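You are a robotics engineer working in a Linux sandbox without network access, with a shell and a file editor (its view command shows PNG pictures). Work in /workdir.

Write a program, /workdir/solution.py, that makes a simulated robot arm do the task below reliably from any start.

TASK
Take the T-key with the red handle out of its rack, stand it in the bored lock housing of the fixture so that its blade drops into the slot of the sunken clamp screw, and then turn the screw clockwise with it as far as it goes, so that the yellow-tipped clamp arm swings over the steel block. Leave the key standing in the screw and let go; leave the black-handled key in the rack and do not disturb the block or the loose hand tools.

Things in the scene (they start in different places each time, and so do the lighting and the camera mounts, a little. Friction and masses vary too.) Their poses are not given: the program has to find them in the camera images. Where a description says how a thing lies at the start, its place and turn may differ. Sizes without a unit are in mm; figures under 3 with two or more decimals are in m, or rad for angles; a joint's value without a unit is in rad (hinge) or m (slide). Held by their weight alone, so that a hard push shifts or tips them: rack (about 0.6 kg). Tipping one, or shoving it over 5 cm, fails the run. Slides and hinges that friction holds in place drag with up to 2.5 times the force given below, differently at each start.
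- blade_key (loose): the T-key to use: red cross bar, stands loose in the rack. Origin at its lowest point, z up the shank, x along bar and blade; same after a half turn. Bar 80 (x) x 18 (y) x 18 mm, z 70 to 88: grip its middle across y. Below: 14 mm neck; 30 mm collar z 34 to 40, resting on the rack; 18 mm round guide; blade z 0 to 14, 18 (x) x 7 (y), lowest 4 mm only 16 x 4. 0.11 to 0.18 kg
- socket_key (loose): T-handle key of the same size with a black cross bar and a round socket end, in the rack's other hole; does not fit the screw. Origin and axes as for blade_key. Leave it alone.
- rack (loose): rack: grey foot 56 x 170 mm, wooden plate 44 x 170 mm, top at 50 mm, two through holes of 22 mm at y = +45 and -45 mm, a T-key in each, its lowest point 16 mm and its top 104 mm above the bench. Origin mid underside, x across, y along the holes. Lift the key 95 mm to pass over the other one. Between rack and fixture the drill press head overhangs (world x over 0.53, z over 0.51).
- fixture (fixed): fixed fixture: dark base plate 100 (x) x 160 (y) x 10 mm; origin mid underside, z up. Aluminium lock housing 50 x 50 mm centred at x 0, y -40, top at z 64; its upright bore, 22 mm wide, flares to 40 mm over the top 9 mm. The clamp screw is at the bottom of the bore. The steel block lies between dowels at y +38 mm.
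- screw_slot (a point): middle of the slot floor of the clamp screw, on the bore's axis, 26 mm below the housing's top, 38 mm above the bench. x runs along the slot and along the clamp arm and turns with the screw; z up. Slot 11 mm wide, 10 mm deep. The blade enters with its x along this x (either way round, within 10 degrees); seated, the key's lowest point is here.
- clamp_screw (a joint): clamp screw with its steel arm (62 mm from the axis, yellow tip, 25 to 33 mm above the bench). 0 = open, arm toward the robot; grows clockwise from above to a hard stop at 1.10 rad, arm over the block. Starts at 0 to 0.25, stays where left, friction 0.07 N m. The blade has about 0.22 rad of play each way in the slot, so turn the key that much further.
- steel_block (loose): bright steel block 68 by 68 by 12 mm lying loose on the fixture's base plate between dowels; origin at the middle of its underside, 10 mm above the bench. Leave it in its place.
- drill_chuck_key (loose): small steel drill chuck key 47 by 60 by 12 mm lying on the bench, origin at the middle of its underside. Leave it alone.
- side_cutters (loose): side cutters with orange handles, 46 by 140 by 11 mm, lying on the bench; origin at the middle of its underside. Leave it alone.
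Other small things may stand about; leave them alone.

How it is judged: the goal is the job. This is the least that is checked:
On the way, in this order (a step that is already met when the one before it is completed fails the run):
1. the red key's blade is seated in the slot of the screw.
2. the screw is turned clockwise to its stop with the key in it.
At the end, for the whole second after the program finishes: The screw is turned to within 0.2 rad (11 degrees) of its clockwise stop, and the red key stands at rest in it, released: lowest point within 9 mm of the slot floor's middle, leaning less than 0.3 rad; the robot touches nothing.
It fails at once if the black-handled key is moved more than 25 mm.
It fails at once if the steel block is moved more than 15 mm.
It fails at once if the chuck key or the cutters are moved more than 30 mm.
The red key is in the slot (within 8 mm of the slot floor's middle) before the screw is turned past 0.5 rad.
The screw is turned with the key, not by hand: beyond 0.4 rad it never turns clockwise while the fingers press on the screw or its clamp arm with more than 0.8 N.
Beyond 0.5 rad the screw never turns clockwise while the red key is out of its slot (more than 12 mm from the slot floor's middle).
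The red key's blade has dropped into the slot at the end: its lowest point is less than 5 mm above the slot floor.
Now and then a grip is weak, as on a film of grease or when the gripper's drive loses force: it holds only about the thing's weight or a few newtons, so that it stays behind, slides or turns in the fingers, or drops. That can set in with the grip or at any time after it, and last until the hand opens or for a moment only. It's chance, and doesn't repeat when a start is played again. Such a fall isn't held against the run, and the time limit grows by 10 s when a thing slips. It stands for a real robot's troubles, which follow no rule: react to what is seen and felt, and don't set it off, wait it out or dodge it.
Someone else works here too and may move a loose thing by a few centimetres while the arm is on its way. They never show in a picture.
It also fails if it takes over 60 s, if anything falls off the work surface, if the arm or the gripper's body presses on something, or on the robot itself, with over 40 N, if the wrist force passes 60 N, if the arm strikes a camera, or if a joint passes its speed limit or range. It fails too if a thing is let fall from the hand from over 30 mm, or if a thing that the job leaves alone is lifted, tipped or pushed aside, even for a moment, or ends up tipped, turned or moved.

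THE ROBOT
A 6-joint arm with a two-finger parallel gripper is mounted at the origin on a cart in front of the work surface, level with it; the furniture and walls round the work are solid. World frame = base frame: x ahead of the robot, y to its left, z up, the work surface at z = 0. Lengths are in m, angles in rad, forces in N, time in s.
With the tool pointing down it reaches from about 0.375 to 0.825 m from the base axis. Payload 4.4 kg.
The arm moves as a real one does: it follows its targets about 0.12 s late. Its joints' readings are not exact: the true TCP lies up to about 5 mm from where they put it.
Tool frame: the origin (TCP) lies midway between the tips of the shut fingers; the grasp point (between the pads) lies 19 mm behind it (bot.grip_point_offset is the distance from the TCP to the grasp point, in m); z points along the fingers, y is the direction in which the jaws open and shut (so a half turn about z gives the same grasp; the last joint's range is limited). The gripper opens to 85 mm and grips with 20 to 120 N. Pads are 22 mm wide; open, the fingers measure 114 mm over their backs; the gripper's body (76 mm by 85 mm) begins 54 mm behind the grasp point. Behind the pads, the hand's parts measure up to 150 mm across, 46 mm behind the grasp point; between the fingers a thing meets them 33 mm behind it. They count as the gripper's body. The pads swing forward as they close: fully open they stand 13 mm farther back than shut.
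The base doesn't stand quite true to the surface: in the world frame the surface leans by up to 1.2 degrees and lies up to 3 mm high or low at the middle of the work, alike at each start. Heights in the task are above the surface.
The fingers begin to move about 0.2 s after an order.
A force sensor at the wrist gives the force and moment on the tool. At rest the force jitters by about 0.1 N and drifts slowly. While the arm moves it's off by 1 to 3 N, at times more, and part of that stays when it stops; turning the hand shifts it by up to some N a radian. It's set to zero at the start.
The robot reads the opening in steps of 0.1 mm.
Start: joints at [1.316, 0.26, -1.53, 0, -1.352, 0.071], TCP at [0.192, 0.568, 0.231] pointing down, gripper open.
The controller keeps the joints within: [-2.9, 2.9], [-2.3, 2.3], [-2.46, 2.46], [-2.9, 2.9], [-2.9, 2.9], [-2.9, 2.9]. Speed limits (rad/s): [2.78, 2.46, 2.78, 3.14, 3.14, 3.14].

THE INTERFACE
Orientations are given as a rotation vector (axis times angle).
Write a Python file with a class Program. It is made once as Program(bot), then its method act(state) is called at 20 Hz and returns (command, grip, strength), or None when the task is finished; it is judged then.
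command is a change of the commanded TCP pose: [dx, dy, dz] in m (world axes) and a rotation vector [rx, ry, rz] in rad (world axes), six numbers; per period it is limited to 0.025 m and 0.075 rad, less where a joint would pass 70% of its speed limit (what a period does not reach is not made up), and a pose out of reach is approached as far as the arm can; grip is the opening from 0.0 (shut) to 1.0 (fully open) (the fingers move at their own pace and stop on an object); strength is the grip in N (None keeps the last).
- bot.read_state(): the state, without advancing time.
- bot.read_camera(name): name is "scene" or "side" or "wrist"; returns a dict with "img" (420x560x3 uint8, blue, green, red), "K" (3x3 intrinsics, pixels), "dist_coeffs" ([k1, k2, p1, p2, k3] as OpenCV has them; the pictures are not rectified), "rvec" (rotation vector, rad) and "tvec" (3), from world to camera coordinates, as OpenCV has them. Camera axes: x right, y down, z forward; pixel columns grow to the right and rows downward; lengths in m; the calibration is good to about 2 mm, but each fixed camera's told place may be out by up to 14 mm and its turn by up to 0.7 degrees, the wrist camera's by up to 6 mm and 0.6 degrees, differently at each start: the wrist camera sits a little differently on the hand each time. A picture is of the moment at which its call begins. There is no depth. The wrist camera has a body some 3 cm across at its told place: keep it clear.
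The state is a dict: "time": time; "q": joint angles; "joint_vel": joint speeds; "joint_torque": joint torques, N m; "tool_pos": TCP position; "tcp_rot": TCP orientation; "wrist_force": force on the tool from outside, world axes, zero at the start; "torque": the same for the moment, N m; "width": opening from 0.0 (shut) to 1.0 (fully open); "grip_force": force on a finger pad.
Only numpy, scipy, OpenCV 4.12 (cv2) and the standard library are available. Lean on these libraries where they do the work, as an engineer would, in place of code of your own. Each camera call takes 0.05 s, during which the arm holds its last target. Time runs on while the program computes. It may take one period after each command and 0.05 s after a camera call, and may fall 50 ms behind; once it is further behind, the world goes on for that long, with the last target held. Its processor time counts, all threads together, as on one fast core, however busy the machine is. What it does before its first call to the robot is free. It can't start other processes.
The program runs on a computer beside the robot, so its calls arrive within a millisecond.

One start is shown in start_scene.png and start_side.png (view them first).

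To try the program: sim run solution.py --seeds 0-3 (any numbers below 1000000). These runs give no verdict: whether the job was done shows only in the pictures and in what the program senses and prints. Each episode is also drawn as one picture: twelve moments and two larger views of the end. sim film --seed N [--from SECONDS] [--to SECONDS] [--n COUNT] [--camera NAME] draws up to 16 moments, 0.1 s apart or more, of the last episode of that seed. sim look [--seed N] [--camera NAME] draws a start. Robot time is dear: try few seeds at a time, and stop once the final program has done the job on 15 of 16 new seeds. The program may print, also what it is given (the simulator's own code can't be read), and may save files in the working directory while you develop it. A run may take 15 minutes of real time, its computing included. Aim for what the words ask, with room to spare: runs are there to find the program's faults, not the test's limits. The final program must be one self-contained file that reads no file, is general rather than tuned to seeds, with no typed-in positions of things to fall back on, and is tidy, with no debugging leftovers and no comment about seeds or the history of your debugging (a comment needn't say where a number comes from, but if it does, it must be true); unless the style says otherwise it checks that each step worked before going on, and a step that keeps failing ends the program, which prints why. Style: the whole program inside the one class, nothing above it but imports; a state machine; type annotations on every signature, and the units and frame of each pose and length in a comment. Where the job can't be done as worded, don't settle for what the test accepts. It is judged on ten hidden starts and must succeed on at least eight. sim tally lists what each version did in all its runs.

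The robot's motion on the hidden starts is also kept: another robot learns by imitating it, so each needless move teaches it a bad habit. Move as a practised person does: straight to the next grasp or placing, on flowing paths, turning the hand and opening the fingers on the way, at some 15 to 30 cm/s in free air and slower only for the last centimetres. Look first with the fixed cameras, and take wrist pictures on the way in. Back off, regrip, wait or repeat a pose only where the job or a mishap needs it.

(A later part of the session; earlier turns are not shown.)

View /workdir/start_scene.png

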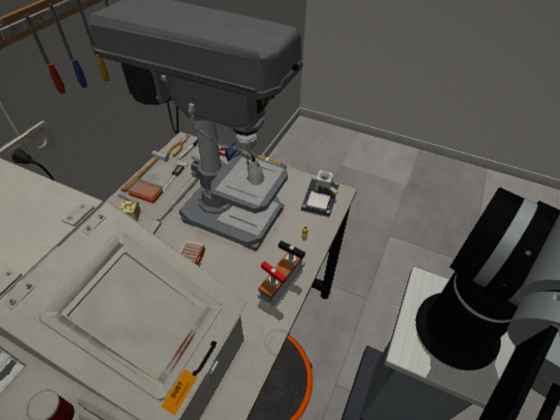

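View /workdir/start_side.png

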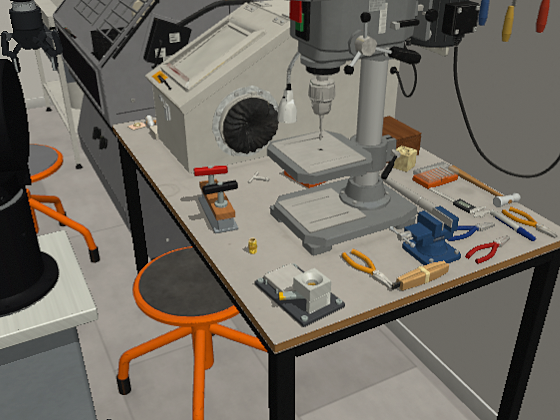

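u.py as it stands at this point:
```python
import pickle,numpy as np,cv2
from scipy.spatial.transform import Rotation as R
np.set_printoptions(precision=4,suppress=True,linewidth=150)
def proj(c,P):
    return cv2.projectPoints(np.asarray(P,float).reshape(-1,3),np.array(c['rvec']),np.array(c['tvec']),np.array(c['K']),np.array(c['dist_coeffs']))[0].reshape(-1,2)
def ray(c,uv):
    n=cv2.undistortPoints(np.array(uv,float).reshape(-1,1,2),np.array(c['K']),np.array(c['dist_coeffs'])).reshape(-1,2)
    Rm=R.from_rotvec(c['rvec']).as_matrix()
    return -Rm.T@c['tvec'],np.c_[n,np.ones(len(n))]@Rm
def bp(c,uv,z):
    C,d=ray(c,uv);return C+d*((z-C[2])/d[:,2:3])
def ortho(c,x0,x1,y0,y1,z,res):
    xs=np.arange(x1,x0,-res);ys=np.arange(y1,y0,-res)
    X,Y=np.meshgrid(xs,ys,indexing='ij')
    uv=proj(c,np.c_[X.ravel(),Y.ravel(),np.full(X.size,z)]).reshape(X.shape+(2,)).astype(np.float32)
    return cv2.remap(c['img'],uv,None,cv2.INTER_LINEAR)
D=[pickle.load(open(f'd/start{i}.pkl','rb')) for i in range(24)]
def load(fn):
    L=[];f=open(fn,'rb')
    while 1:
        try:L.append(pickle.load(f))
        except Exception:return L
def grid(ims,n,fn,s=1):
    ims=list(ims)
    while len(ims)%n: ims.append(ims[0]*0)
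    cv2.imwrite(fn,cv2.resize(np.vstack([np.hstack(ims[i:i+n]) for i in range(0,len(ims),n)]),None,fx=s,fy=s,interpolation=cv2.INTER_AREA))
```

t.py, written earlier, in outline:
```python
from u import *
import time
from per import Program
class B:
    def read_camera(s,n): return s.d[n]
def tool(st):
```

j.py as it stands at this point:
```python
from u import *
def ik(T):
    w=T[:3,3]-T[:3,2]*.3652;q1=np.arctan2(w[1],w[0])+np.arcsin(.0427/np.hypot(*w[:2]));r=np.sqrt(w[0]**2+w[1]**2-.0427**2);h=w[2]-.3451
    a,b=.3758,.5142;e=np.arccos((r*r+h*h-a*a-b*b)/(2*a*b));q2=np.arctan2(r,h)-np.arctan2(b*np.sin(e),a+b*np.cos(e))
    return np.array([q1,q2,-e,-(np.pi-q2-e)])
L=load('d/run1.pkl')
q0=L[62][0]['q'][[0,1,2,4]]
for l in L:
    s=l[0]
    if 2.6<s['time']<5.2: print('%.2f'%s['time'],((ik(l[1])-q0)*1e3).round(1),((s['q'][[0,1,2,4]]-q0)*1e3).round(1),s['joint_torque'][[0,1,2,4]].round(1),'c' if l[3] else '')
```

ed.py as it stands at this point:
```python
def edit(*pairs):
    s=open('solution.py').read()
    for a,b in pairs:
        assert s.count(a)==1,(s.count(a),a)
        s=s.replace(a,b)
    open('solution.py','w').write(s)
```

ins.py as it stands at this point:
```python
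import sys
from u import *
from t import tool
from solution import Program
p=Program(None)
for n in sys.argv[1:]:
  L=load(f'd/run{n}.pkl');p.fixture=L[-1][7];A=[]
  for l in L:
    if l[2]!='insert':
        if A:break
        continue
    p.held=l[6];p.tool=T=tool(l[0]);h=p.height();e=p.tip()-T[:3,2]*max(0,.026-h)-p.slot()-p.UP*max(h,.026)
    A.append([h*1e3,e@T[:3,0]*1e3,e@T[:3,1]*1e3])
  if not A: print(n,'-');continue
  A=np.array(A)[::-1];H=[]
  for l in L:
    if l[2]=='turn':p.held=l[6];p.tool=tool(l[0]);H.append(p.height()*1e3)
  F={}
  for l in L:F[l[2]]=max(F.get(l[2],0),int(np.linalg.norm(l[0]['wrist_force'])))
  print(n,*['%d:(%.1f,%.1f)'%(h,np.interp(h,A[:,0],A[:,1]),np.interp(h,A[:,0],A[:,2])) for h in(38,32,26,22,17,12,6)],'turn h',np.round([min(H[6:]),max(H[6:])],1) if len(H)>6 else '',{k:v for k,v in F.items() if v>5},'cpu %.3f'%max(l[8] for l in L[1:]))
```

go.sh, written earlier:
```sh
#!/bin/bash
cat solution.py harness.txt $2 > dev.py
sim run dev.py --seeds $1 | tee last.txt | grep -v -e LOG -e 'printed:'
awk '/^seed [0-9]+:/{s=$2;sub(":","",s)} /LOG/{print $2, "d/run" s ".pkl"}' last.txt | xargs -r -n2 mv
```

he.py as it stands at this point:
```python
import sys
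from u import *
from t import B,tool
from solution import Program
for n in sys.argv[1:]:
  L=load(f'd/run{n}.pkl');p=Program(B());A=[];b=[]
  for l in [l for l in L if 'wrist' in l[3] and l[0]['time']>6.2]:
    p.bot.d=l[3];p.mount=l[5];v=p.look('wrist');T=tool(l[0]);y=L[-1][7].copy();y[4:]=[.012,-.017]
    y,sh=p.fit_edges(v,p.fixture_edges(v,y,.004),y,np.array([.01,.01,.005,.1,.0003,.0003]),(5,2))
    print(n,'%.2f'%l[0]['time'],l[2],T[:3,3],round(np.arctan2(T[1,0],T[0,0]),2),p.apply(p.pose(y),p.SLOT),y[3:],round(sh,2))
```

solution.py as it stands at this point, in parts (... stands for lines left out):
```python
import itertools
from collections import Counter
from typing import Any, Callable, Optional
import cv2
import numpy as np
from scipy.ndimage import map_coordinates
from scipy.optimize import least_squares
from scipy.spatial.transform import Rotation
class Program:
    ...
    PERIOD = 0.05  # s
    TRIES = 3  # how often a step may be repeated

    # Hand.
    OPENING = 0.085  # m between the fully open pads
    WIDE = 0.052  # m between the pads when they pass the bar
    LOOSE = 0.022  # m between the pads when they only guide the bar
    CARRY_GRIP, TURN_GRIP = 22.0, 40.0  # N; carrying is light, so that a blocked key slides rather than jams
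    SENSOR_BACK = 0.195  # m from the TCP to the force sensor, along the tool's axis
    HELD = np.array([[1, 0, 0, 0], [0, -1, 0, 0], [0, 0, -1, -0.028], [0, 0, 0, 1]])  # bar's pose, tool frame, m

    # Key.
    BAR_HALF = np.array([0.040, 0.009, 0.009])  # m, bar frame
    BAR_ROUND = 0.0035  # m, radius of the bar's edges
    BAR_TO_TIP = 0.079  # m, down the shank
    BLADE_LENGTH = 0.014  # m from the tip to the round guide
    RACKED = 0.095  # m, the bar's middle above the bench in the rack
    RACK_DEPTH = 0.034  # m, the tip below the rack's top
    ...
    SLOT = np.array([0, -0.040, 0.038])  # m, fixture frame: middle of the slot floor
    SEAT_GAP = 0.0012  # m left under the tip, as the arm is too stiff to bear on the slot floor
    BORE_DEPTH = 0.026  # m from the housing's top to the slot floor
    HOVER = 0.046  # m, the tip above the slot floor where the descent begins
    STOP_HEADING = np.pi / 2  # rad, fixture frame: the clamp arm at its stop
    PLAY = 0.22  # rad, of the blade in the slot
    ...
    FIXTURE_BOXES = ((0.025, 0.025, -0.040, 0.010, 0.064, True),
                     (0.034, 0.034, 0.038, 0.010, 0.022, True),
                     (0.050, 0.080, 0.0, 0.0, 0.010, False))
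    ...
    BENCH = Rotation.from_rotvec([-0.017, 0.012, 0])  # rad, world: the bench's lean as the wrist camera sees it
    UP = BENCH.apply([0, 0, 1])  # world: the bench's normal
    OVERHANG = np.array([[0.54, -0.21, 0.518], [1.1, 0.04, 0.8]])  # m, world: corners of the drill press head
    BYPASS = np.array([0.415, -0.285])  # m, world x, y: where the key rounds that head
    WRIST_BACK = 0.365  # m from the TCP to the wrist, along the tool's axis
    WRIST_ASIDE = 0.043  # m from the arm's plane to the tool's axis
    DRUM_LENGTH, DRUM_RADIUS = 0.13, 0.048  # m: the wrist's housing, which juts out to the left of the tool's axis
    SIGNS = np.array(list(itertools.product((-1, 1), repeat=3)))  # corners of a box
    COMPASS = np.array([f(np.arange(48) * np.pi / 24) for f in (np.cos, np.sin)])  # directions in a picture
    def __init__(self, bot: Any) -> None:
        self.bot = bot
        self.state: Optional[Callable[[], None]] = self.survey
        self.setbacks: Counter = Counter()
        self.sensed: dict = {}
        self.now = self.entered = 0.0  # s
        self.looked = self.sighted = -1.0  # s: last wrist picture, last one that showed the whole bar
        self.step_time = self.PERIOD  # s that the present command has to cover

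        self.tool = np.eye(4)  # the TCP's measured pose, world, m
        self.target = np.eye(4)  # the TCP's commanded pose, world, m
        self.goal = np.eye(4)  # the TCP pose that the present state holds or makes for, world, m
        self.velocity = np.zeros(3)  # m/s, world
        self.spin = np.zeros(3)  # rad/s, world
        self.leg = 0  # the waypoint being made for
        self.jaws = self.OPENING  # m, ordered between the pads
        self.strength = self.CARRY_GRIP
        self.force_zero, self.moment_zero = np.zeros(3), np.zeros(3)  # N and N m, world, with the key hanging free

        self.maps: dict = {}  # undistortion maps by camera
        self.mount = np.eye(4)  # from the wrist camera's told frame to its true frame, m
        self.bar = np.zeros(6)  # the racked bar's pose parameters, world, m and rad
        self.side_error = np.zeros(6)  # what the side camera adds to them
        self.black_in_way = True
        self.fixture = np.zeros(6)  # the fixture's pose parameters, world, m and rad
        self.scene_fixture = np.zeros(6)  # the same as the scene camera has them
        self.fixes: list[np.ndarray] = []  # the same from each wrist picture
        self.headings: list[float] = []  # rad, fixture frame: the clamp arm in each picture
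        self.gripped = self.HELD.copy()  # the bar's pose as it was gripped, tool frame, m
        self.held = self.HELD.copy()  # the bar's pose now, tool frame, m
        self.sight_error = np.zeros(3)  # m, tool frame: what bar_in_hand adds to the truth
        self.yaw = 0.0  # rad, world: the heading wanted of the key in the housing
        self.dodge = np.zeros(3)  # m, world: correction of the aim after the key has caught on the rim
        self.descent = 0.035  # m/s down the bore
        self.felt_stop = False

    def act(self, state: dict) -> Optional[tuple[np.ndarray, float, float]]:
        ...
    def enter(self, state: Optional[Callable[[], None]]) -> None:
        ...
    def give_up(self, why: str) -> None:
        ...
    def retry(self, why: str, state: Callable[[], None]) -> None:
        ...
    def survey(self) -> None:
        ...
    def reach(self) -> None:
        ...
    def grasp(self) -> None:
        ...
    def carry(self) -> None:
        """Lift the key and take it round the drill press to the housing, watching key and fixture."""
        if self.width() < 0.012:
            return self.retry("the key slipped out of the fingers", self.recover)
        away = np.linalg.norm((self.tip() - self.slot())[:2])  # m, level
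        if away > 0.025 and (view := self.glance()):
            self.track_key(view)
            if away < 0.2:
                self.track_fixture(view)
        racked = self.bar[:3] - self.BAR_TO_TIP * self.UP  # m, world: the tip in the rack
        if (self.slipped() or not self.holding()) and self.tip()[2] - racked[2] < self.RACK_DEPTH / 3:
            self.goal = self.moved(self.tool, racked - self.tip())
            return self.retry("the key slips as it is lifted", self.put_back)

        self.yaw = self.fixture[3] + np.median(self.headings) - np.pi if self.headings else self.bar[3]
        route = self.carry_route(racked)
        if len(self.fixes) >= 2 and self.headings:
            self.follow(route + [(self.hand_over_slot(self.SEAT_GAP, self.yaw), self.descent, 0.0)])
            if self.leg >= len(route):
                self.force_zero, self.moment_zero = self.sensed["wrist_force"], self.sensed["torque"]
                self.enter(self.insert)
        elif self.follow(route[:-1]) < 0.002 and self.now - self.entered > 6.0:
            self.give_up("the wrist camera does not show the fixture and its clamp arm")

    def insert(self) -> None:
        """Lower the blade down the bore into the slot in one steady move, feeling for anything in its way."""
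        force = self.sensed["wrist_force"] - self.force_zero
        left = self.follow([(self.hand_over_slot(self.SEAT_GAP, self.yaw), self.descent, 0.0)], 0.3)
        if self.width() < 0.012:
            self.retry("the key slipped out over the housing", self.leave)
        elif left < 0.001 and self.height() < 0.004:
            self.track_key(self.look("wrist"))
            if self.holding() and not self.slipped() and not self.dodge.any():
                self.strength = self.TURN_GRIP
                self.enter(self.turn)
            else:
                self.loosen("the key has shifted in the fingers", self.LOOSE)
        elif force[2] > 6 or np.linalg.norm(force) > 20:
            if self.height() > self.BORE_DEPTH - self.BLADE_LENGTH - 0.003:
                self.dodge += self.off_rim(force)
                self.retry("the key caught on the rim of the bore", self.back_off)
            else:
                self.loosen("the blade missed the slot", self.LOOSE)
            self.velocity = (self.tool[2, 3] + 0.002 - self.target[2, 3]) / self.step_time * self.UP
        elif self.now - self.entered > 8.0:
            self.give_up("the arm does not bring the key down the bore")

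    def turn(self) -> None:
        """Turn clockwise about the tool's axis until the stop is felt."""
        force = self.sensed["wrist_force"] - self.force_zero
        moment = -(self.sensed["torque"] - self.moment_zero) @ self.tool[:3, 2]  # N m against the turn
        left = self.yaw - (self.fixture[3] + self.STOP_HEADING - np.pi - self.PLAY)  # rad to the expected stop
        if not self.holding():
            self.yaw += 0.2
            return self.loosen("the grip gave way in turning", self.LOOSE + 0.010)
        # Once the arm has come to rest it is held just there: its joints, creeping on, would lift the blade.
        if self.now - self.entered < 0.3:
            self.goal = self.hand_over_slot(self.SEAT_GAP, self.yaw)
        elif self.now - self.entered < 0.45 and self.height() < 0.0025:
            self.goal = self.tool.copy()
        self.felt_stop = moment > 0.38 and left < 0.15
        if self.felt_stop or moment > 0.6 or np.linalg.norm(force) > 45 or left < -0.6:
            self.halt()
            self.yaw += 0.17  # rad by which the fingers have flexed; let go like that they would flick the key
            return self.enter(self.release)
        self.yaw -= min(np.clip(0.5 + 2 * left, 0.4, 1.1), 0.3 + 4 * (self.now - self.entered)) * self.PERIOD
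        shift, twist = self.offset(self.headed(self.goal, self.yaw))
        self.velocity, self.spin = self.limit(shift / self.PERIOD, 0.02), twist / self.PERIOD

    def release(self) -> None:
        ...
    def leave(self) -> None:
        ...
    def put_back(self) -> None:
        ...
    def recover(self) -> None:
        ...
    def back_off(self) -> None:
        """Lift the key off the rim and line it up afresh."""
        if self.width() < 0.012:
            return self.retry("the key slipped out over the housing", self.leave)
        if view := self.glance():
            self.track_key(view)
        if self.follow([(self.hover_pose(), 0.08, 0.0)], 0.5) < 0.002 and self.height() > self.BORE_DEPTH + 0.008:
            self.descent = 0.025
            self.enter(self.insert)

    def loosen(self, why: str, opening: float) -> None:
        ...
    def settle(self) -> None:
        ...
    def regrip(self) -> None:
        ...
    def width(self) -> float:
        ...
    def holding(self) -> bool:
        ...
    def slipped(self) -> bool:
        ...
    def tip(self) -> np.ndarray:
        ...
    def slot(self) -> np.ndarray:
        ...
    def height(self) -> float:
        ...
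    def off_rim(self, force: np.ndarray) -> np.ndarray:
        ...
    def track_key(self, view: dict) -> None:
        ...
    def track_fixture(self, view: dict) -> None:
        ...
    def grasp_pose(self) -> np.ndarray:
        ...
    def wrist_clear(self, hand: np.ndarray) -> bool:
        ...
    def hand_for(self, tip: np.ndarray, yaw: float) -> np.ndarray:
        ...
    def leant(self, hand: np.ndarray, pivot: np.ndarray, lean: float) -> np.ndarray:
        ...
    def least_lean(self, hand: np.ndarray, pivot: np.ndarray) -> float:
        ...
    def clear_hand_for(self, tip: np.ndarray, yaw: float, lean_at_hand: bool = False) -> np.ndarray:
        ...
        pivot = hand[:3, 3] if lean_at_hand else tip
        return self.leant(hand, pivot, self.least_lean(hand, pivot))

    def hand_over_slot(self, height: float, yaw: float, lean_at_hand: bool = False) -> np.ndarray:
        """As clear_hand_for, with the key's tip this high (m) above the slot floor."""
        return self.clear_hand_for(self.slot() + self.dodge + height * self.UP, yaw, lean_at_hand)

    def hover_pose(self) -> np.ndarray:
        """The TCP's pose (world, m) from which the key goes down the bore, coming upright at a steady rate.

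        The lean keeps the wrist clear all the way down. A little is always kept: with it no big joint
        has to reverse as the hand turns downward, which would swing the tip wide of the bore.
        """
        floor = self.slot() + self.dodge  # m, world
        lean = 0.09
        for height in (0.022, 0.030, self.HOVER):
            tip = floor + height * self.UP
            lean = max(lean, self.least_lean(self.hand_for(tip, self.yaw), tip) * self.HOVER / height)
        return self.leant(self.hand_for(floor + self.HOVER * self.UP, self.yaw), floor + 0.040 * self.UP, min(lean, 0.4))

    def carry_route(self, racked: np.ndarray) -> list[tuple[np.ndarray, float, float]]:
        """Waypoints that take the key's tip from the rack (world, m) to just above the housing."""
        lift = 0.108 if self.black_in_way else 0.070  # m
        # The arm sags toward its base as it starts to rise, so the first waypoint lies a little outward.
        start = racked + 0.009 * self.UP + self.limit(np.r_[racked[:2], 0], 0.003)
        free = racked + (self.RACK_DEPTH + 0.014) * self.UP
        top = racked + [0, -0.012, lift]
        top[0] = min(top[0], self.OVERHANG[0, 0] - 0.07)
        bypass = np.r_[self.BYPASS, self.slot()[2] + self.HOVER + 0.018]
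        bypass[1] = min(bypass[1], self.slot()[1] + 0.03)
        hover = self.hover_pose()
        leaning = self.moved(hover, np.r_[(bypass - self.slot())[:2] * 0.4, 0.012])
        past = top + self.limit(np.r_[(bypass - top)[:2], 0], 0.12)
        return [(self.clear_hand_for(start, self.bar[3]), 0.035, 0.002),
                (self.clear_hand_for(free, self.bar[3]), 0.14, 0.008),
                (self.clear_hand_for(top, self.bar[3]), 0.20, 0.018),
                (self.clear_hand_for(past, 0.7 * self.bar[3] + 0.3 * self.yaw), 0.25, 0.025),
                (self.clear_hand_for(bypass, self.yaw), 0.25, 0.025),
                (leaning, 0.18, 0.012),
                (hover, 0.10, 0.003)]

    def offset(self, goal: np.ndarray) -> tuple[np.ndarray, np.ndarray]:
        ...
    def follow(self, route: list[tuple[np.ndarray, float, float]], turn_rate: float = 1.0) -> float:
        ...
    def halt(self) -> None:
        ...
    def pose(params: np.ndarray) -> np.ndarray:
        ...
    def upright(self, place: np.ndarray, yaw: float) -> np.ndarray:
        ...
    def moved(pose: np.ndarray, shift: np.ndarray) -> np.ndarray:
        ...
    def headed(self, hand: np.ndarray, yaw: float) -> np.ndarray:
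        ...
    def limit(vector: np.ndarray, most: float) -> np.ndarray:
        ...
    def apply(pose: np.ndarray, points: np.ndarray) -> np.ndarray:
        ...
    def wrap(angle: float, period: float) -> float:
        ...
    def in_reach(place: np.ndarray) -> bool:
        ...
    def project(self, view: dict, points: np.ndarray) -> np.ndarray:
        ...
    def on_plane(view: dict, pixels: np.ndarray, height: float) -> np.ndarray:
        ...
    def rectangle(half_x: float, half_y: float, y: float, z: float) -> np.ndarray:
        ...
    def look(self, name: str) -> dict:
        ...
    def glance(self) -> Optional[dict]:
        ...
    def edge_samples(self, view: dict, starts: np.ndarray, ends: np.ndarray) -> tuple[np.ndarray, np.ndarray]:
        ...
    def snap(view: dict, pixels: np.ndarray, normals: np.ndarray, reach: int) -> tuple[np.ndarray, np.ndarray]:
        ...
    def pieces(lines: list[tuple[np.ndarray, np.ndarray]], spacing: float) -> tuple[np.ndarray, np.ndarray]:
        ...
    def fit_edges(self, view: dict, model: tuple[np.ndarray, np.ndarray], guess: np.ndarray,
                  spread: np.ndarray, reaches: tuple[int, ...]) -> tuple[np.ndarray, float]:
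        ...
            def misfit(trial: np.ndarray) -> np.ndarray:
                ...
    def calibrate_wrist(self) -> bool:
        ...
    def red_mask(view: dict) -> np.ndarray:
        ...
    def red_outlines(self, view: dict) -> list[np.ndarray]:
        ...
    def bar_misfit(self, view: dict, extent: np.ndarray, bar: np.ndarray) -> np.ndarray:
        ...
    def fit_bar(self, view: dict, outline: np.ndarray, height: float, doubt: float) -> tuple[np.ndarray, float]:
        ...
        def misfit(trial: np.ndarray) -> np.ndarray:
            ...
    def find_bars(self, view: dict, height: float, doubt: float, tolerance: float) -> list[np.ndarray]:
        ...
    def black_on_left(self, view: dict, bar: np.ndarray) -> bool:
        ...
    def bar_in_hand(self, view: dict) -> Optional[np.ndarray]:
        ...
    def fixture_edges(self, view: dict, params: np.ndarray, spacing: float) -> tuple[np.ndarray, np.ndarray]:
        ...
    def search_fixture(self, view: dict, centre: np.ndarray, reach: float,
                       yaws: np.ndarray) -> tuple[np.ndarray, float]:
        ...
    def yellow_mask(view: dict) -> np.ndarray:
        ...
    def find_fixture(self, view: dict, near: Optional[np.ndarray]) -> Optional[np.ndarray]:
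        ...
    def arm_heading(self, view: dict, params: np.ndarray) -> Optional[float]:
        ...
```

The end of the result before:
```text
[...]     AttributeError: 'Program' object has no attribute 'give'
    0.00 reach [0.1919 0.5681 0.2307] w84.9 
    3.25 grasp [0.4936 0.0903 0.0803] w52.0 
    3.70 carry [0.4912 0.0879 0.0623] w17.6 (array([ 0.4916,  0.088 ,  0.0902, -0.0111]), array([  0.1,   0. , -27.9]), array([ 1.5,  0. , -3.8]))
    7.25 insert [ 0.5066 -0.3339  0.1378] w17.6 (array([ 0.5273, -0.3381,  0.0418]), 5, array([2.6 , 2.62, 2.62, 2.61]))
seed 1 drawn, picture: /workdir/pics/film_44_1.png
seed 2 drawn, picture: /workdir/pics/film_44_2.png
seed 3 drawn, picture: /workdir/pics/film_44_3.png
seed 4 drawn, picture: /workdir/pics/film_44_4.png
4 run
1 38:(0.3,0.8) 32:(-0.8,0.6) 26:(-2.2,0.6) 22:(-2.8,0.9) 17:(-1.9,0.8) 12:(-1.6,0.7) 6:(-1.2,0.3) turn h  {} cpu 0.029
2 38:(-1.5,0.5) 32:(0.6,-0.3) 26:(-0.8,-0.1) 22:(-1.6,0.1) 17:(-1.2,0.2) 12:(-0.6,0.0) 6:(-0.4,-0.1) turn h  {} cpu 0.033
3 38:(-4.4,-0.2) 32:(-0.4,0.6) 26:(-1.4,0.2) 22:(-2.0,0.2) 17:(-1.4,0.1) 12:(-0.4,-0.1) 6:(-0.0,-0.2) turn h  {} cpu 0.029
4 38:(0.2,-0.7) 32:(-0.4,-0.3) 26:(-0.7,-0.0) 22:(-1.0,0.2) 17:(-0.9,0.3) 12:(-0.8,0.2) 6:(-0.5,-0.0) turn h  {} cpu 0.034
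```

```bash
cd /workdir; sed -i 's/(s.give\*1e3).round(1),s.proud/(s.dodge*1e3).round(1)/; s/in(.turn.,/in("back_off","turn",/' harness.txt; cat > j.py <<'E'
import sys
from u import *
from t import tool,B
from solution import Program
p=Program(B())
def ik(T):
    from scipy.optimize import least_squares
    def f(q):
        R1=R.from_euler('z',q[0]);R2=R1*R.from_euler('y',q[1]);R3=R2*R.from_euler('y',-q[2]);R4=R3*R.from_euler('z',q[3]);R5=R4*R.from_euler('y',-q[4])
        return np.r_[[0,0,.3451]+R2.apply([0,.0211,.3758])+R3.apply([0,0,.5142])+R4.apply([0,-.0638,0])+R5.apply([0,0,.3652])-T[:3,3],R5.apply([0,0,1])-T[:3,2]]
    return least_squares(f,[-.5,.2,-1.7,0,-1.2]).x
for n in sys.argv[1:]:
  L=load(f'd/run{n}.pkl');p.fixture=L[-1][7];i=[l[2] for l in L].index('insert');q0=L[i][0]['q'][:5]
  for l in L[i-5:i+28]:
    p.held=l[6];o=[]
    for T in(l[1],tool(l[0])):
      p.tool=T;h=p.height();e=p.tip()-T[:3,2]*max(0,.026-h)-p.slot()-p.UP*max(h,.026);o.append(np.round([h*1e3,e@T[:3,0]*1e3,e@T[:3,1]*1e3],1))
    s=''
    if 'wrist' in l[3]: p.bot.d=l[3];p.mount=l[5];s=p.bar_in_hand(p.look('wrist'))
    print('%.2f'%l[0]['time'],*o,((ik(l[1])-q0)*1e3).round().astype(int),((l[0]['q'][:5]-q0)*1e3).round().astype(int),l[0]['wrist_force'].round(0),s)
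E
python3 j.py 1 3
```

```text
6.86 [ 48.8 -12.2   8.1] [ 64.3 -27.9  24.5] [ -9 -23 -13   2  -6] [-40 -89 -42  -7 -42] [ 0.  1. -0.] [ 0.0012  0.     -0.027 ]
6.96 [47.6 -8.4  5.5] [ 59.  -21.6  19.4] [ -3 -12  -5   1  -1] [-31 -68 -35  -1 -24] [-2.  1. -1.] 
7.01 [46.7 -5.6  3.5] [ 54.9 -19.   16.3] [ 2 -4  1  0  3] [-25 -52 -28   0 -18] [-2.  0. -2.] 
7.06 [46.1 -3.6  2.2] [ 50.9 -15.   12.2] [5 2 5 0 5] [-16 -34 -19   0 -10] [-0. -0. -2.] 
7.11 [44.4 -3.2  2. ] [ 47.2 -11.1   7.9] [ 10  11  12 -10   1] [ -7 -16  -9   0  -4] [-1.  1. -1.] 
7.16 [42.7 -3.1  1.9] [43.8 -8.   4.2] [ 16  23  23 -24  -8] [0 0 0 0 0] [-0.  1. -2.] 
7.21 [40.9 -3.   1.8] [41.  -6.3  1.1] [ 23  35  34 -37 -17] [ 6 12  7  0  1] [-1.  0. -3.] 
7.26 [39.2 -2.9  1.7] [39.4 -4.9 -0.3] [ 29  47  45 -50 -26] [11 21 13 -5  1] [-1.  1. -3.] 
7.31 [37.4 -2.7  1.6] [39.1 -3.   0.7] [ 35  59  56 -62 -35] [ 16  28  21 -18  -1] [-1. -1. -2.] 
7.36 [35.7 -2.6  1.6] [39.3 -2.8  1.1] [ 41  72  67 -74 -44] [ 22  36  30 -33 -10] [-2.  0. -1.] 
7.41 [34.  -2.5  1.5] [39.8 -2.1  1. ] [ 47  84  79 -86 -54] [ 29  44  42 -46 -21] [-1. -0. -1.] 
7.46 [32.3 -2.3  1.4] [40.1 -0.9  0.9] [ 53  97  91 -97 -64] [ 35  53  54 -59 -30] [-1.  0. -1.] 
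7.51 [30.6 -2.2  1.3] [39.6 -0.   0.9] [  58  109  102 -108  -74] [ 41  64  66 -72 -40] [-1. -0. -1.] 
7.56 [28.9 -2.1  1.3] [38.1  0.3  0.8] [  64  122  114 -119  -84] [ 47  77  78 -84 -51] [-1. -0. -1.] 
7.61 [27.2 -2.   1.2] [35.7  0.   0.7] [  69  135  126 -129  -95] [ 53  91  90 -95 -61] [-1.  0. -2.] 
7.66 [25.5 -1.9  1.1] [32.9 -0.6  0.6] [  74  148  138 -139 -106] [  59  105  102 -106  -72] [-1. -1. -1.] 
7.71 [23.9 -2.1  1.2] [29.9 -1.3  0.6] [  80  161  151 -149 -116] [  64  119  113 -117  -82] [-0.  0. -1.] 
7.76 [22.2 -2.2  1.3] [27.2 -1.9  0.6] [  85  174  163 -158 -127] [  69  133  125 -128  -93] [-0. -1. -0.] 
7.81 [20.6 -2.3  1.3] [25.  -2.5  0.7] [  90  187  176 -167 -138] [  75  147  137 -138 -104] [-1.  1. -1.] 
7.86 [18.9 -2.3  1.3] [23.2 -2.8  0.8] [  95  200  189 -176 -150] [  80  160  149 -147 -115] [-1.  0. -2.] 
7.91 [17.3 -2.3  1.3] [21.7 -2.8  0.9] [  99  214  202 -184 -161] [  85  173  161 -157 -126] [-1.  0. -1.] 
7.96 [15.7 -2.3  1.3] [20.5 -2.6  0.9] [ 104  227  215 -192 -173] [  90  186  174 -166 -137] [ 0.  0. -1.] 
8.01 [14.1 -2.2  1.2] [19.3 -2.3  0.9] [ 109  241  228 -200 -184] [  95  198  187 -175 -148] [-1.  0. -1.] 
8.06 [12.5 -2.1  1.1] [18.1 -2.   0.9] [ 113  255  241 -207 -196] [  99  211  200 -183 -160] [-1.  1. -1.] 
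8.11 [11.  -1.9  1. ] [16.8 -1.8  0.8] [ 117  269  255 -215 -208] [ 104  224  213 -191 -171] [-0.  0. -1.] 
8.16 [ 9.4 -1.7  0.9] [15.3 -1.7  0.8] [ 122  282  268 -222 -220] [ 109  238  226 -199 -183] [ 0.  0. -1.] 
8.21 [ 7.8 -1.5  0.8] [13.7 -1.7  0.7] [ 126  296  282 -229 -233] [ 113  251  240 -207 -195] [-0.  1. -2.] 
8.26 [ 6.3 -1.2  0.6] [12.  -1.6  0.7] [ 130  311  296 -235 -245] [ 118  265  253 -214 -207] [-1.  0. -1.] 
8.31 [ 4.8 -0.9  0.5] [10.3 -1.6  0.6] [ 134  325  310 -242 -257] [ 122  279  267 -221 -219] [-1.  1. -1.] 
8.36 [ 3.2 -0.5  0.3] [ 8.6 -1.5  0.5] [ 138  339  324 -248 -270] [ 126  294  280 -228 -231] [-1.  0. -1.] 
8.41 [ 2.2 -0.3  0.1] [ 6.9 -1.4  0.4] [ 141  349  334 -252 -279] [ 130  308  294 -235 -244] [-1.  0. -1.] 
8.46 [ 1.7 -0.1  0.1] [ 5.2 -1.1  0.2] [ 142  353  339 -254 -283] [ 134  322  308 -241 -256] [-2.  0. -1.] 
8.59 [ 50.9 -12.4   2.4] [ 59.9 -31.4   6.5] [ -2 -17 -15  -1  -6] [  3 -66 -51 -12 -29] [-0. -1. -2.] 
8.64 [49.1 -8.   1.7] [ 58.8 -26.7   5.4] [-3 -6 -6  0 -1] [  2 -58 -44  -9 -23] [-1.  0. -2.] 
8.69 [47.7 -4.6  1.1] [ 57.4 -20.5   3.5] [-3  3  0  2  2] [  2 -45 -34  -6 -15] [-0.  0. -1.] 
8.74 [46.8 -2.3  0.7] [ 55.3 -14.3   1.7] [-4  9  5  3  5] [  1 -31 -22  -3  -9] [-0.  0. -2.] 
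8.79 [45.  -2.2  0.7] [52.5 -8.9  0.5] [-2 14  7  0  5] [  1 -15 -10  -2  -4] [ 0. -0. -2.] 
8.84 [43.3 -2.1  0.6] [49.1 -5.1 -0.2] [-1 18  9 -2  5] [0 0 0 0 0] [ 0. -0. -2.] 
8.89 [41.5 -2.   0.6] [45.6 -3.2 -0.3] [ 0 23 11 -4  5] [-1 12  6  0  2] [ 1. -1. -2.] 
8.94 [39.8 -1.9  0.6] [42.4 -3.1 -0.3] [ 2 28 13 -6  5] [-1 20  9  0  4] [ 1. -1. -2.] 
8.99 [38.  -1.9  0.5] [40.  -3.8 -0.3] [ 3 33 15 -8  5] [-1 25 10  0  4] [ 1. -1. -2.] 
9.04 [36.3 -1.8  0.5] [38.5 -4.3 -0.2] [  4  38  17 -10   6] [-1 27 10  0  5] [ 0.  0. -2.] 
9.09 [34.5 -1.7  0.5] [37.8 -4.4 -0.2] [  6  43  19 -12   6] [-1 29 10  0  5] [-0.  0. -2.] 
9.14 [32.8 -1.6  0.5] [37.8 -3.6  0.8] [  7  48  21 -15   6] [-1 30 11 -3  5] [-0. -1. -2.] 
9.19 [31.  -1.5  0.4] [37.8 -2.4  1.6] [  8  53  23 -17   6] [ 0 32 13 -7  5] [-0. -1. -1.] 
9.24 [29.3 -1.4  0.4] [37.4 -1.3  1.7] [  9  58  25 -19   6] [ 2 36 16 -9  6] [-1. -0. -1.] 
9.29 [27.5 -1.3  0.4] [36.3 -0.5  1.3] [ 11  63  27 -21   6] [  4  41  19 -12   6] [-1. -1. -1.] 
9.34 [25.8 -1.2  0.4] [34.4 -0.2  0.9] [ 12  69  29 -23   6] [  6  47  22 -15   6] [-1. -1. -1.] 
9.39 [24.1 -1.2  0.4] [32.  -0.4  0.6] [ 13  74  31 -25   6] [  8  53  24 -17   6] [-1. -1. -2.] 
9.44 [22.3 -1.2  0.4] [29.2 -0.9  0.3] [ 15  79  33 -27   6] [ 10  60  26 -20   6] [-1. -0. -2.] 
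9.49 [20.6 -1.1  0.4] [26.5 -1.3  0.2] [ 16  84  35 -29   6] [ 12  66  28 -22   6] [-0. -1. -1.] 
9.54 [18.8 -1.1  0.4] [24.  -1.8  0.2] [ 17  89  38 -31   6] [ 13  73  30 -24   6] [ 0. -1. -1.] 
9.59 [17.1 -1.   0.4] [21.9 -2.   0.2] [ 18  94  40 -33   6] [ 15  78  32 -26   6] [-0. -0. -2.] 
9.64 [15.3 -0.9  0.4] [20.1 -2.   0.2] [ 20  99  42 -35   6] [ 16  83  34 -29   6] [-0.  0. -2.] 
9.69 [13.6 -0.9  0.4] [18.6 -1.8  0.1] [ 21 104  44 -37   6] [ 18  88  36 -31   6] [-0. -1. -1.] 
9.74 [11.9 -0.8  0.4] [17.2 -1.4  0.1] [ 22 109  47 -39   6] [ 19  93  39 -33   6] [ 0. -1. -1.] 
9.79 [10.1 -0.7  0.3] [15.9 -1.1  0. ] [ 23 115  49 -41   6] [ 20  97  41 -35   6] [-0. -0. -2.] 
9.84 [ 8.4 -0.6  0.3] [14.5 -0.7  0. ] [ 25 120  51 -43   6] [ 21 102  43 -37   6] [-0. -1. -2.] 
9.89 [ 6.7 -0.4  0.2] [13.  -0.5 -0. ] [ 26 125  54 -45   5] [ 23 107  46 -39   6] [ 0. -1. -2.] 
9.94 [ 4.9 -0.3  0.2] [11.3 -0.3 -0.1] [ 27 130  56 -47   5] [ 24 112  48 -41   6] [-0. -1. -1.] 
9.99 [ 3.2 -0.2  0.1] [ 9.5 -0.2 -0.1] [ 28 135  59 -49   5] [ 25 117  50 -43   6] [-0. -0. -2.] 
10.04 [ 2.2 -0.1  0. ] [ 7.7 -0.1 -0.2] [ 29 138  60 -50   5] [ 26 122  53 -45   6] [-0.  0. -2.] 
10.09 [ 1.7 -0.   0. ] [ 5.8 -0.  -0.2] [ 29 140  61 -51   5] [ 28 128  55 -47   6] [-0. -0. -2.]
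```

```bash
cd /workdir; python3 - <<'E'
from ed import edit
s=open('solution.py').read()
def between(a,b): return s[s.index(a):s.index(b)]
edit(
(between('    def hover_pose(','    def carry_route('),'''    def descent_pose(self, height: float) -> np.ndarray:
        """The TCP's pose (world, m) on the way down the bore, with the key's tip this high (m) above the slot floor.

        The key comes upright at a steady rate, from a lean that keeps the wrist clear all the way. There is
        always a little: without it the elbow would reverse as the hand turns downward, and swing the tip wide.
        """
        floor = self.slot() + self.dodge  # m, world
        rate = 2.0  # rad of lean per m of height
        for check in (self.BORE_DEPTH, self.HOVER):
            tip = floor + check * self.UP
            rate = max(rate, self.least_lean(self.hand_for(tip, self.yaw), tip) / (check - self.SEAT_GAP))
        pivot = floor + max(height, self.BORE_DEPTH) * self.UP
        hand = self.hand_for(floor + height * self.UP, self.yaw)
        return self.leant(hand, pivot, max(min(rate * (height - self.SEAT_GAP), 0.36), self.least_lean(hand, pivot)))

'''),
("hover = self.hover_pose()","hover = self.descent_pose(self.HOVER)"),
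('''        if self.follow([(self.hover_pose(), 0.08, 0.0)], 0.5) < 0.002 and self.height() > self.BORE_DEPTH + 0.008:
            self.descent = 0.025
''','''        left = self.follow([(self.descent_pose(self.HOVER), 0.08, 0.0)], 0.5)
        if left < 0.002 and self.height() > self.BORE_DEPTH + 0.008:
            self.level, self.descent = self.HOVER, 0.02
'''),
("[(self.hand_over_slot(self.SEAT_GAP, self.yaw), self.descent, 0.0)])\n            if self.leg >= len(route):\n","[(self.descent_pose(self.BORE_DEPTH), self.descent, 0.0)])\n            if self.leg >= len(route):\n                self.level = self.HOVER - self.descent * self.PERIOD\n"),
('''        left = self.follow([(self.hand_over_slot(self.SEAT_GAP, self.yaw), self.descent, 0.0)], 0.3)
''','''        left = self.level - self.SEAT_GAP  # m
        self.level -= min(self.descent * self.PERIOD, 0.35 * left)
        self.track(self.descent_pose(self.level))
'''),
('''        shift, twist = self.offset(self.headed(self.goal, self.yaw))
        self.velocity, self.spin = self.limit(shift / self.PERIOD, 0.02), twist / self.PERIOD
''','''        self.track(self.headed(self.goal, self.yaw))
'''),
('''    def halt(''','''    def track(self, goal: np.ndarray) -> None:
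        """Command the next TCP pose (world, m) of a slow, exact path."""
        shift, twist = self.offset(goal)
        self.velocity, self.spin = self.limit(shift / self.PERIOD, 0.06), self.limit(twist / self.PERIOD, 1.2)

    def halt('''),
("        self.descent = 0.035  # m/s down the bore\n","        self.descent = 0.04  # m/s down the bore\n        self.level = self.HOVER  # m, the tip's commanded height above the slot floor\n"),
("(hover, 0.10, 0.003)","(hover, 0.08, 0.003)"),
("SENSOR_BACK = 0.195","SENSOR_BACK = 0.19"),
)
E
./go.sh 1-6;python3 ins.py 1 2 3 4 5 6
```

```text
seed 1: ran (12.92 s, 0.12 s of it while the program computed)
  peaks (forces smoothed over 0.04 s; joint_speed as a share of its limit): {'wrist_N': 26.62, 'joint_speed': 0.35}
    0.00 reach [0.1919 0.5681 0.2307] w84.9 
    3.17 grasp [0.4709 0.0902 0.0821] w52.0 
    3.62 carry [0.469  0.0879 0.0632] w17.6 (array([0.4694, 0.0881, 0.0911, 0.0641]), array([  0.1,   0. , -27.9]), array([ 1.1,  0. , -2.9]))
    7.22 insert [ 0.4957 -0.2783  0.1344] w17.6 (array([ 0.5225, -0.2794,  0.0404]), 8, array([2.4 , 2.42, 2.42, 2.43, 2.43, 2.44]))
    8.42 turn [ 0.5224 -0.278   0.0926] w17.6 (array([0.1, 0.5, 1.2]), 1.08, array([ 0.6, -4.1,  1.5]), -0.0, array([0., 0., 0.]))
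    10.37 release [ 0.5227 -0.2784  0.0941] w17.4 (array([-0.4, -0.1,  2.6]), -0.13, array([ 6.1, -2.7, -0.3]), 0.46, array([0., 0., 0.]))
    10.82 leave [ 0.5226 -0.2784  0.0941] w23.4 
    Done: the screw is at its stop and the key stands in it.
    11.52 None [ 0.5256 -0.2769  0.1275] w52.0 ([array([ 0.2,  0.8, -0.7])], 1.5797076288401146)
seed 2: ran (14.52 s, 0.22 s of it while the program computed)
  peaks (forces smoothed over 0.04 s; joint_speed as a share of its limit): {'wrist_N': 41.04, 'joint_speed': 0.25}
    0.00 reach [0.1919 0.5681 0.2307] w84.9 
    3.47 grasp [0.4518 0.0358 0.083 ] w52.0 
    3.92 carry [0.4485 0.035  0.0633] w17.6 (array([ 0.4495,  0.0356,  0.0919, -0.0598]), array([  0.6,   0. , -28.6]), array([ 1.2,  0. , -3.1]))
    6.72 insert [ 0.4705 -0.3166  0.1418] w17.6 (array([ 0.4849, -0.3236,  0.0421]), 6, array([2.61, 2.63, 2.63, 2.64, 2.64]))
    Trying again: the key caught on the rim of the bore.
    7.52 back_off [ 0.4843 -0.3224  0.1128] w17.7 (array([ 2.2, -0. , 20.4]), 1.28, array([-4.5,  3.7, 29.6]), 0.04, array([-0.4,  0.1,  0. ]))
    7.92 insert [ 0.4829 -0.3206  0.1315] w17.6 (array([ 0.4849, -0.3236,  0.0421]), 6, array([2.61, 2.63, 2.63, 2.64, 2.64]))
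    Trying again: the key caught on the rim of the bore.
    9.57 back_off [ 0.4849 -0.3231  0.1128] w17.7 (array([ 2.8, -0.9, 20.4]), 1.28, array([-7.5,  6.2, 41.7]), 0.06, array([-1.8,  0.2,  0. ]))
    9.97 insert [ 0.481  -0.3202  0.1313] w17.6 (array([ 0.4849, -0.3236,  0.0421]), 6, array([2.61, 2.63, 2.63, 2.64, 2.64]))
    Trying again: the key caught on the rim of the bore.
    11.62 back_off [ 0.4837 -0.3235  0.1121] w17.7 (array([ 1.4, -1.4, 19.7]), 1.28, array([-3.9,  4.7, 35. ]), 0.08, array([-7.8,  0.5,  0. ]))
    12.02 insert [ 0.4781 -0.3205  0.1301] w17.6 (array([ 0.4849, -0.3236,  0.0421]), 6, array([2.61, 2.63, 2.63, 2.64, 2.64]))
    Stopped: the key caught on the rim of the bore, 4 times.
    13.22 None [ 0.4752 -0.3211  0.1176] w17.6 ([array([-36.3, 357.8, -29.2])], None)
seed 3: ran (12.52 s, 0.17 s of it while the program computed)
  peaks (forces smoothed over 0.04 s; joint_speed as a share of its limit): {'wrist_N': 5.64, 'joint_speed': 0.35}
    0.00 reach [0.1919 0.5681 0.2307] w84.9 
    3.27 grasp [0.4919 0.0928 0.0799] w52.0 
    3.73 carry [0.4899 0.0906 0.0641] w17.6 (array([0.4901, 0.0907, 0.0918, 0.113 ]), array([ -0.1,   0. , -27.7]), array([ 1.1,  0. , -2. ]))
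    7.03 insert [ 0.4573 -0.3248  0.1438] w17.6 (array([ 0.4655, -0.3308,  0.0428]), 5, array([2.46, 2.47, 2.47, 2.49, 2.49]))
    8.22 turn [ 0.4667 -0.3297  0.0976] w17.6 (array([0.8, 0.2, 3.5]), 1.12, array([-1.1,  0.8, -0.2]), -0.01, array([0., 0., 0.]))
    10.12 release [ 0.4667 -0.3296  0.0956] w17.4 (array([0.7, 0.3, 1.5]), -0.1, array([0.9, 5.4, 0.3]), 0.41, array([0., 0., 0.]))
    10.62 leave [ 0.4667 -0.3296  0.0956] w23.4 
    Done: the screw is at its stop and the key stands in it.
    11.12 None [ 0.4681 -0.3307  0.1289] w52.0 ([array([ 0.4,  1.1, -1.2])], 1.5597909873542757)
seed 4: ran (12.97 s, 0.12 s of it while the program computed)
  peaks (forces smoothed over 0.04 s; joint_speed as a share of its limit): {'wrist_N': 11.02, 'joint_speed': 0.35}
    0.00 reach [0.1919 0.5681 0.2307] w84.9 
    3.23 grasp [0.4935 0.0902 0.0802] w52.0 
    3.67 carry [0.4912 0.0879 0.0623] w17.6 (array([ 0.4916,  0.0881,  0.0902, -0.0114]), array([  0.1,   0. , -27.9]), array([ 1.6,  0. , -4.1]))
    7.38 insert [ 0.5113 -0.3344  0.1415] w17.6 (array([ 0.5269, -0.3382,  0.042 ]), 5, array([2.6 , 2.62, 2.62, 2.62]))
    8.57 turn [ 0.5264 -0.3361  0.0923] w17.6 (array([-0.9,  1.3, -0.8]), 1.27, array([-0.1, -0.1, 10.4]), -0.0, array([0., 0., 0.]))
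    10.57 release [ 0.5277 -0.3365  0.0942] w17.4 (array([0.2, 0.7, 1.1]), -0.08, array([10.4, -2.6, -0.1]), 0.43, array([0., 0., 0.]))
    11.03 leave [ 0.5276 -0.3365  0.0941] w23.4 
    Done: the screw is at its stop and the key stands in it.
    11.57 None [ 0.5302 -0.337   0.1312] w52.0 ([array([ 1.2,  1. , -1.2])], 1.5724351647958628)
seed 5: ran (12.55 s, 0.15 s of it while the program computed)
  peaks (forces smoothed over 0.04 s; joint_speed as a share of its limit): {'wrist_N': 10.91, 'joint_speed': 0.35}
    0.00 reach [0.1919 0.5681 0.2307] w84.9 
    3.15 grasp [0.5013 0.117  0.0793] w52.0 
    3.60 carry [0.4998 0.1145 0.0635] w17.6 (array([0.5   , 0.1145, 0.0911, 0.109 ]), array([ -0.1,   0. , -27.7]), array([ 1. ,  0. , -2.2]))
    7.20 insert [ 0.4816 -0.3265  0.1427] w17.6 (array([ 0.4941, -0.3312,  0.042 ]), 6, array([2.45, 2.42, 2.43, 2.43, 2.37]))
    8.40 turn [ 0.4955 -0.3301  0.0953] w17.6 (array([0.9, 0.3, 2. ]), 1.08, array([ 1.4, -0.5, -1. ]), -0.04, array([0., 0., 0.]))
    10.15 release [ 0.495  -0.3305  0.0946] w17.4 (array([ 0.3, -0.2,  1.3]), -0.05, array([ 4.8, -6.2, -5.2]), 0.5, array([0., 0., 0.]))
    10.65 leave [ 0.4949 -0.3305  0.0946] w23.4 
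    Done: the screw is at its stop and the key stands in it.
    11.15 None [ 0.4981 -0.3303  0.1317] w52.0 ([array([-0.1, -0.3, -0.9])], 1.5796580205250388)
seed 6: ran (12.32 s, 0.17 s of it while the program computed)
  peaks (forces smoothed over 0.04 s; joint_speed as a share of its limit): {'wrist_N': 12.68, 'joint_speed': 0.35}
    0.00 reach [0.1919 0.5681 0.2307] w84.9 
    3.57 grasp [ 0.4887 -0.0032  0.0821] w52.0 
    4.02 carry [ 0.4847 -0.0051  0.0646] w17.6 (array([ 0.4852, -0.0049,  0.0926,  0.2485]), array([  0.1,   0. , -28. ]), array([ 1.4,  0. , -2.9]))
    6.87 insert [ 0.485  -0.3275  0.1427] w17.6 (array([ 0.4949, -0.3315,  0.0427]), 6, array([2.54, 2.55, 2.55, 2.56, 2.57]))
    8.07 turn [ 0.496  -0.3302  0.0951] w17.6 (array([0.8, 0.4, 1.4]), 1.2, array([-1.7, -0.3, -0.6]), 0.02, array([0., 0., 0.]))
    9.97 release [ 0.4958 -0.3308  0.0947] w17.4 (array([ 0.2, -0.4,  1. ]), -0.07, array([ 5.4, -7.4, -4.1]), 0.46, array([0., 0., 0.]))
    10.42 leave [ 0.4957 -0.3308  0.0947] w23.4 
    Done: the screw is at its stop and the key stands in it.
    10.92 None [ 0.4982 -0.3305  0.1324] w52.0 ([array([ 0.9, -1.4, -1.5])], 1.5509933276683308)
seed 1 drawn, picture: /workdir/pics/film_50_1.png
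seed 2 drawn, picture: /workdir/pics/film_50_2.png
seed 3 drawn, picture: /workdir/pics/film_50_3.png
seed 4 drawn, picture: /workdir/pics/film_50_4.png
seed 5 drawn, picture: /workdir/pics/film_50_5.png
seed 6 drawn, picture: /workdir/pics/film_50_6.png
6 run
1 38:(3.0,-1.5) 32:(1.4,-1.3) 26:(-0.6,-0.9) 22:(0.7,-1.0) 17:(1.0,0.0) 12:(2.5,-0.6) 6:(1.1,-0.4) turn h [2.5 2.6] {'turn': 7, 'release': 8} cpu 0.030
2 38:(0.0,0.3) 32:(0.2,0.3) 26:(1.3,-0.8) 22:(0.2,-0.8) 17:(1.5,-0.7) 12:(1.5,-0.7) 6:(1.5,-0.7) turn h  {'insert': 40, 'back_off': 38} cpu 0.032
3 38:(-1.4,-0.4) 32:(0.6,0.6) 26:(0.3,-0.2) 22:(-0.2,-0.3) 17:(-0.4,-0.4) 12:(0.0,-0.4) 6:(0.5,-0.5) turn h [1.4 1.5] {} cpu 0.028
4 38:(1.9,-2.0) 32:(0.6,-1.3) 26:(0.9,-1.1) 22:(-0.2,-1.1) 17:(0.9,-0.1) 12:(2.0,-1.0) 6:(0.8,-0.8) turn h [1.  1.1] {'insert': 8, 'turn': 11, 'release': 11} cpu 0.033
5 38:(-0.8,-2.6) 32:(-0.3,-1.3) 26:(1.1,-1.0) 22:(0.3,-0.9) 17:(-0.1,-0.3) 12:(1.6,-0.7) 6:(1.2,-0.9) turn h [1.1 1.3] {'turn': 9, 'release': 11} cpu 0.032
6 38:(-0.8,-2.5) 32:(0.4,-1.3) 26:(1.0,-0.9) 22:(0.2,-0.9) 17:(0.6,-0.2) 12:(1.5,-0.4) 6:(1.2,-0.6) turn h [0.8 1. ] {'turn': 11, 'release': 12} cpu 0.031
```

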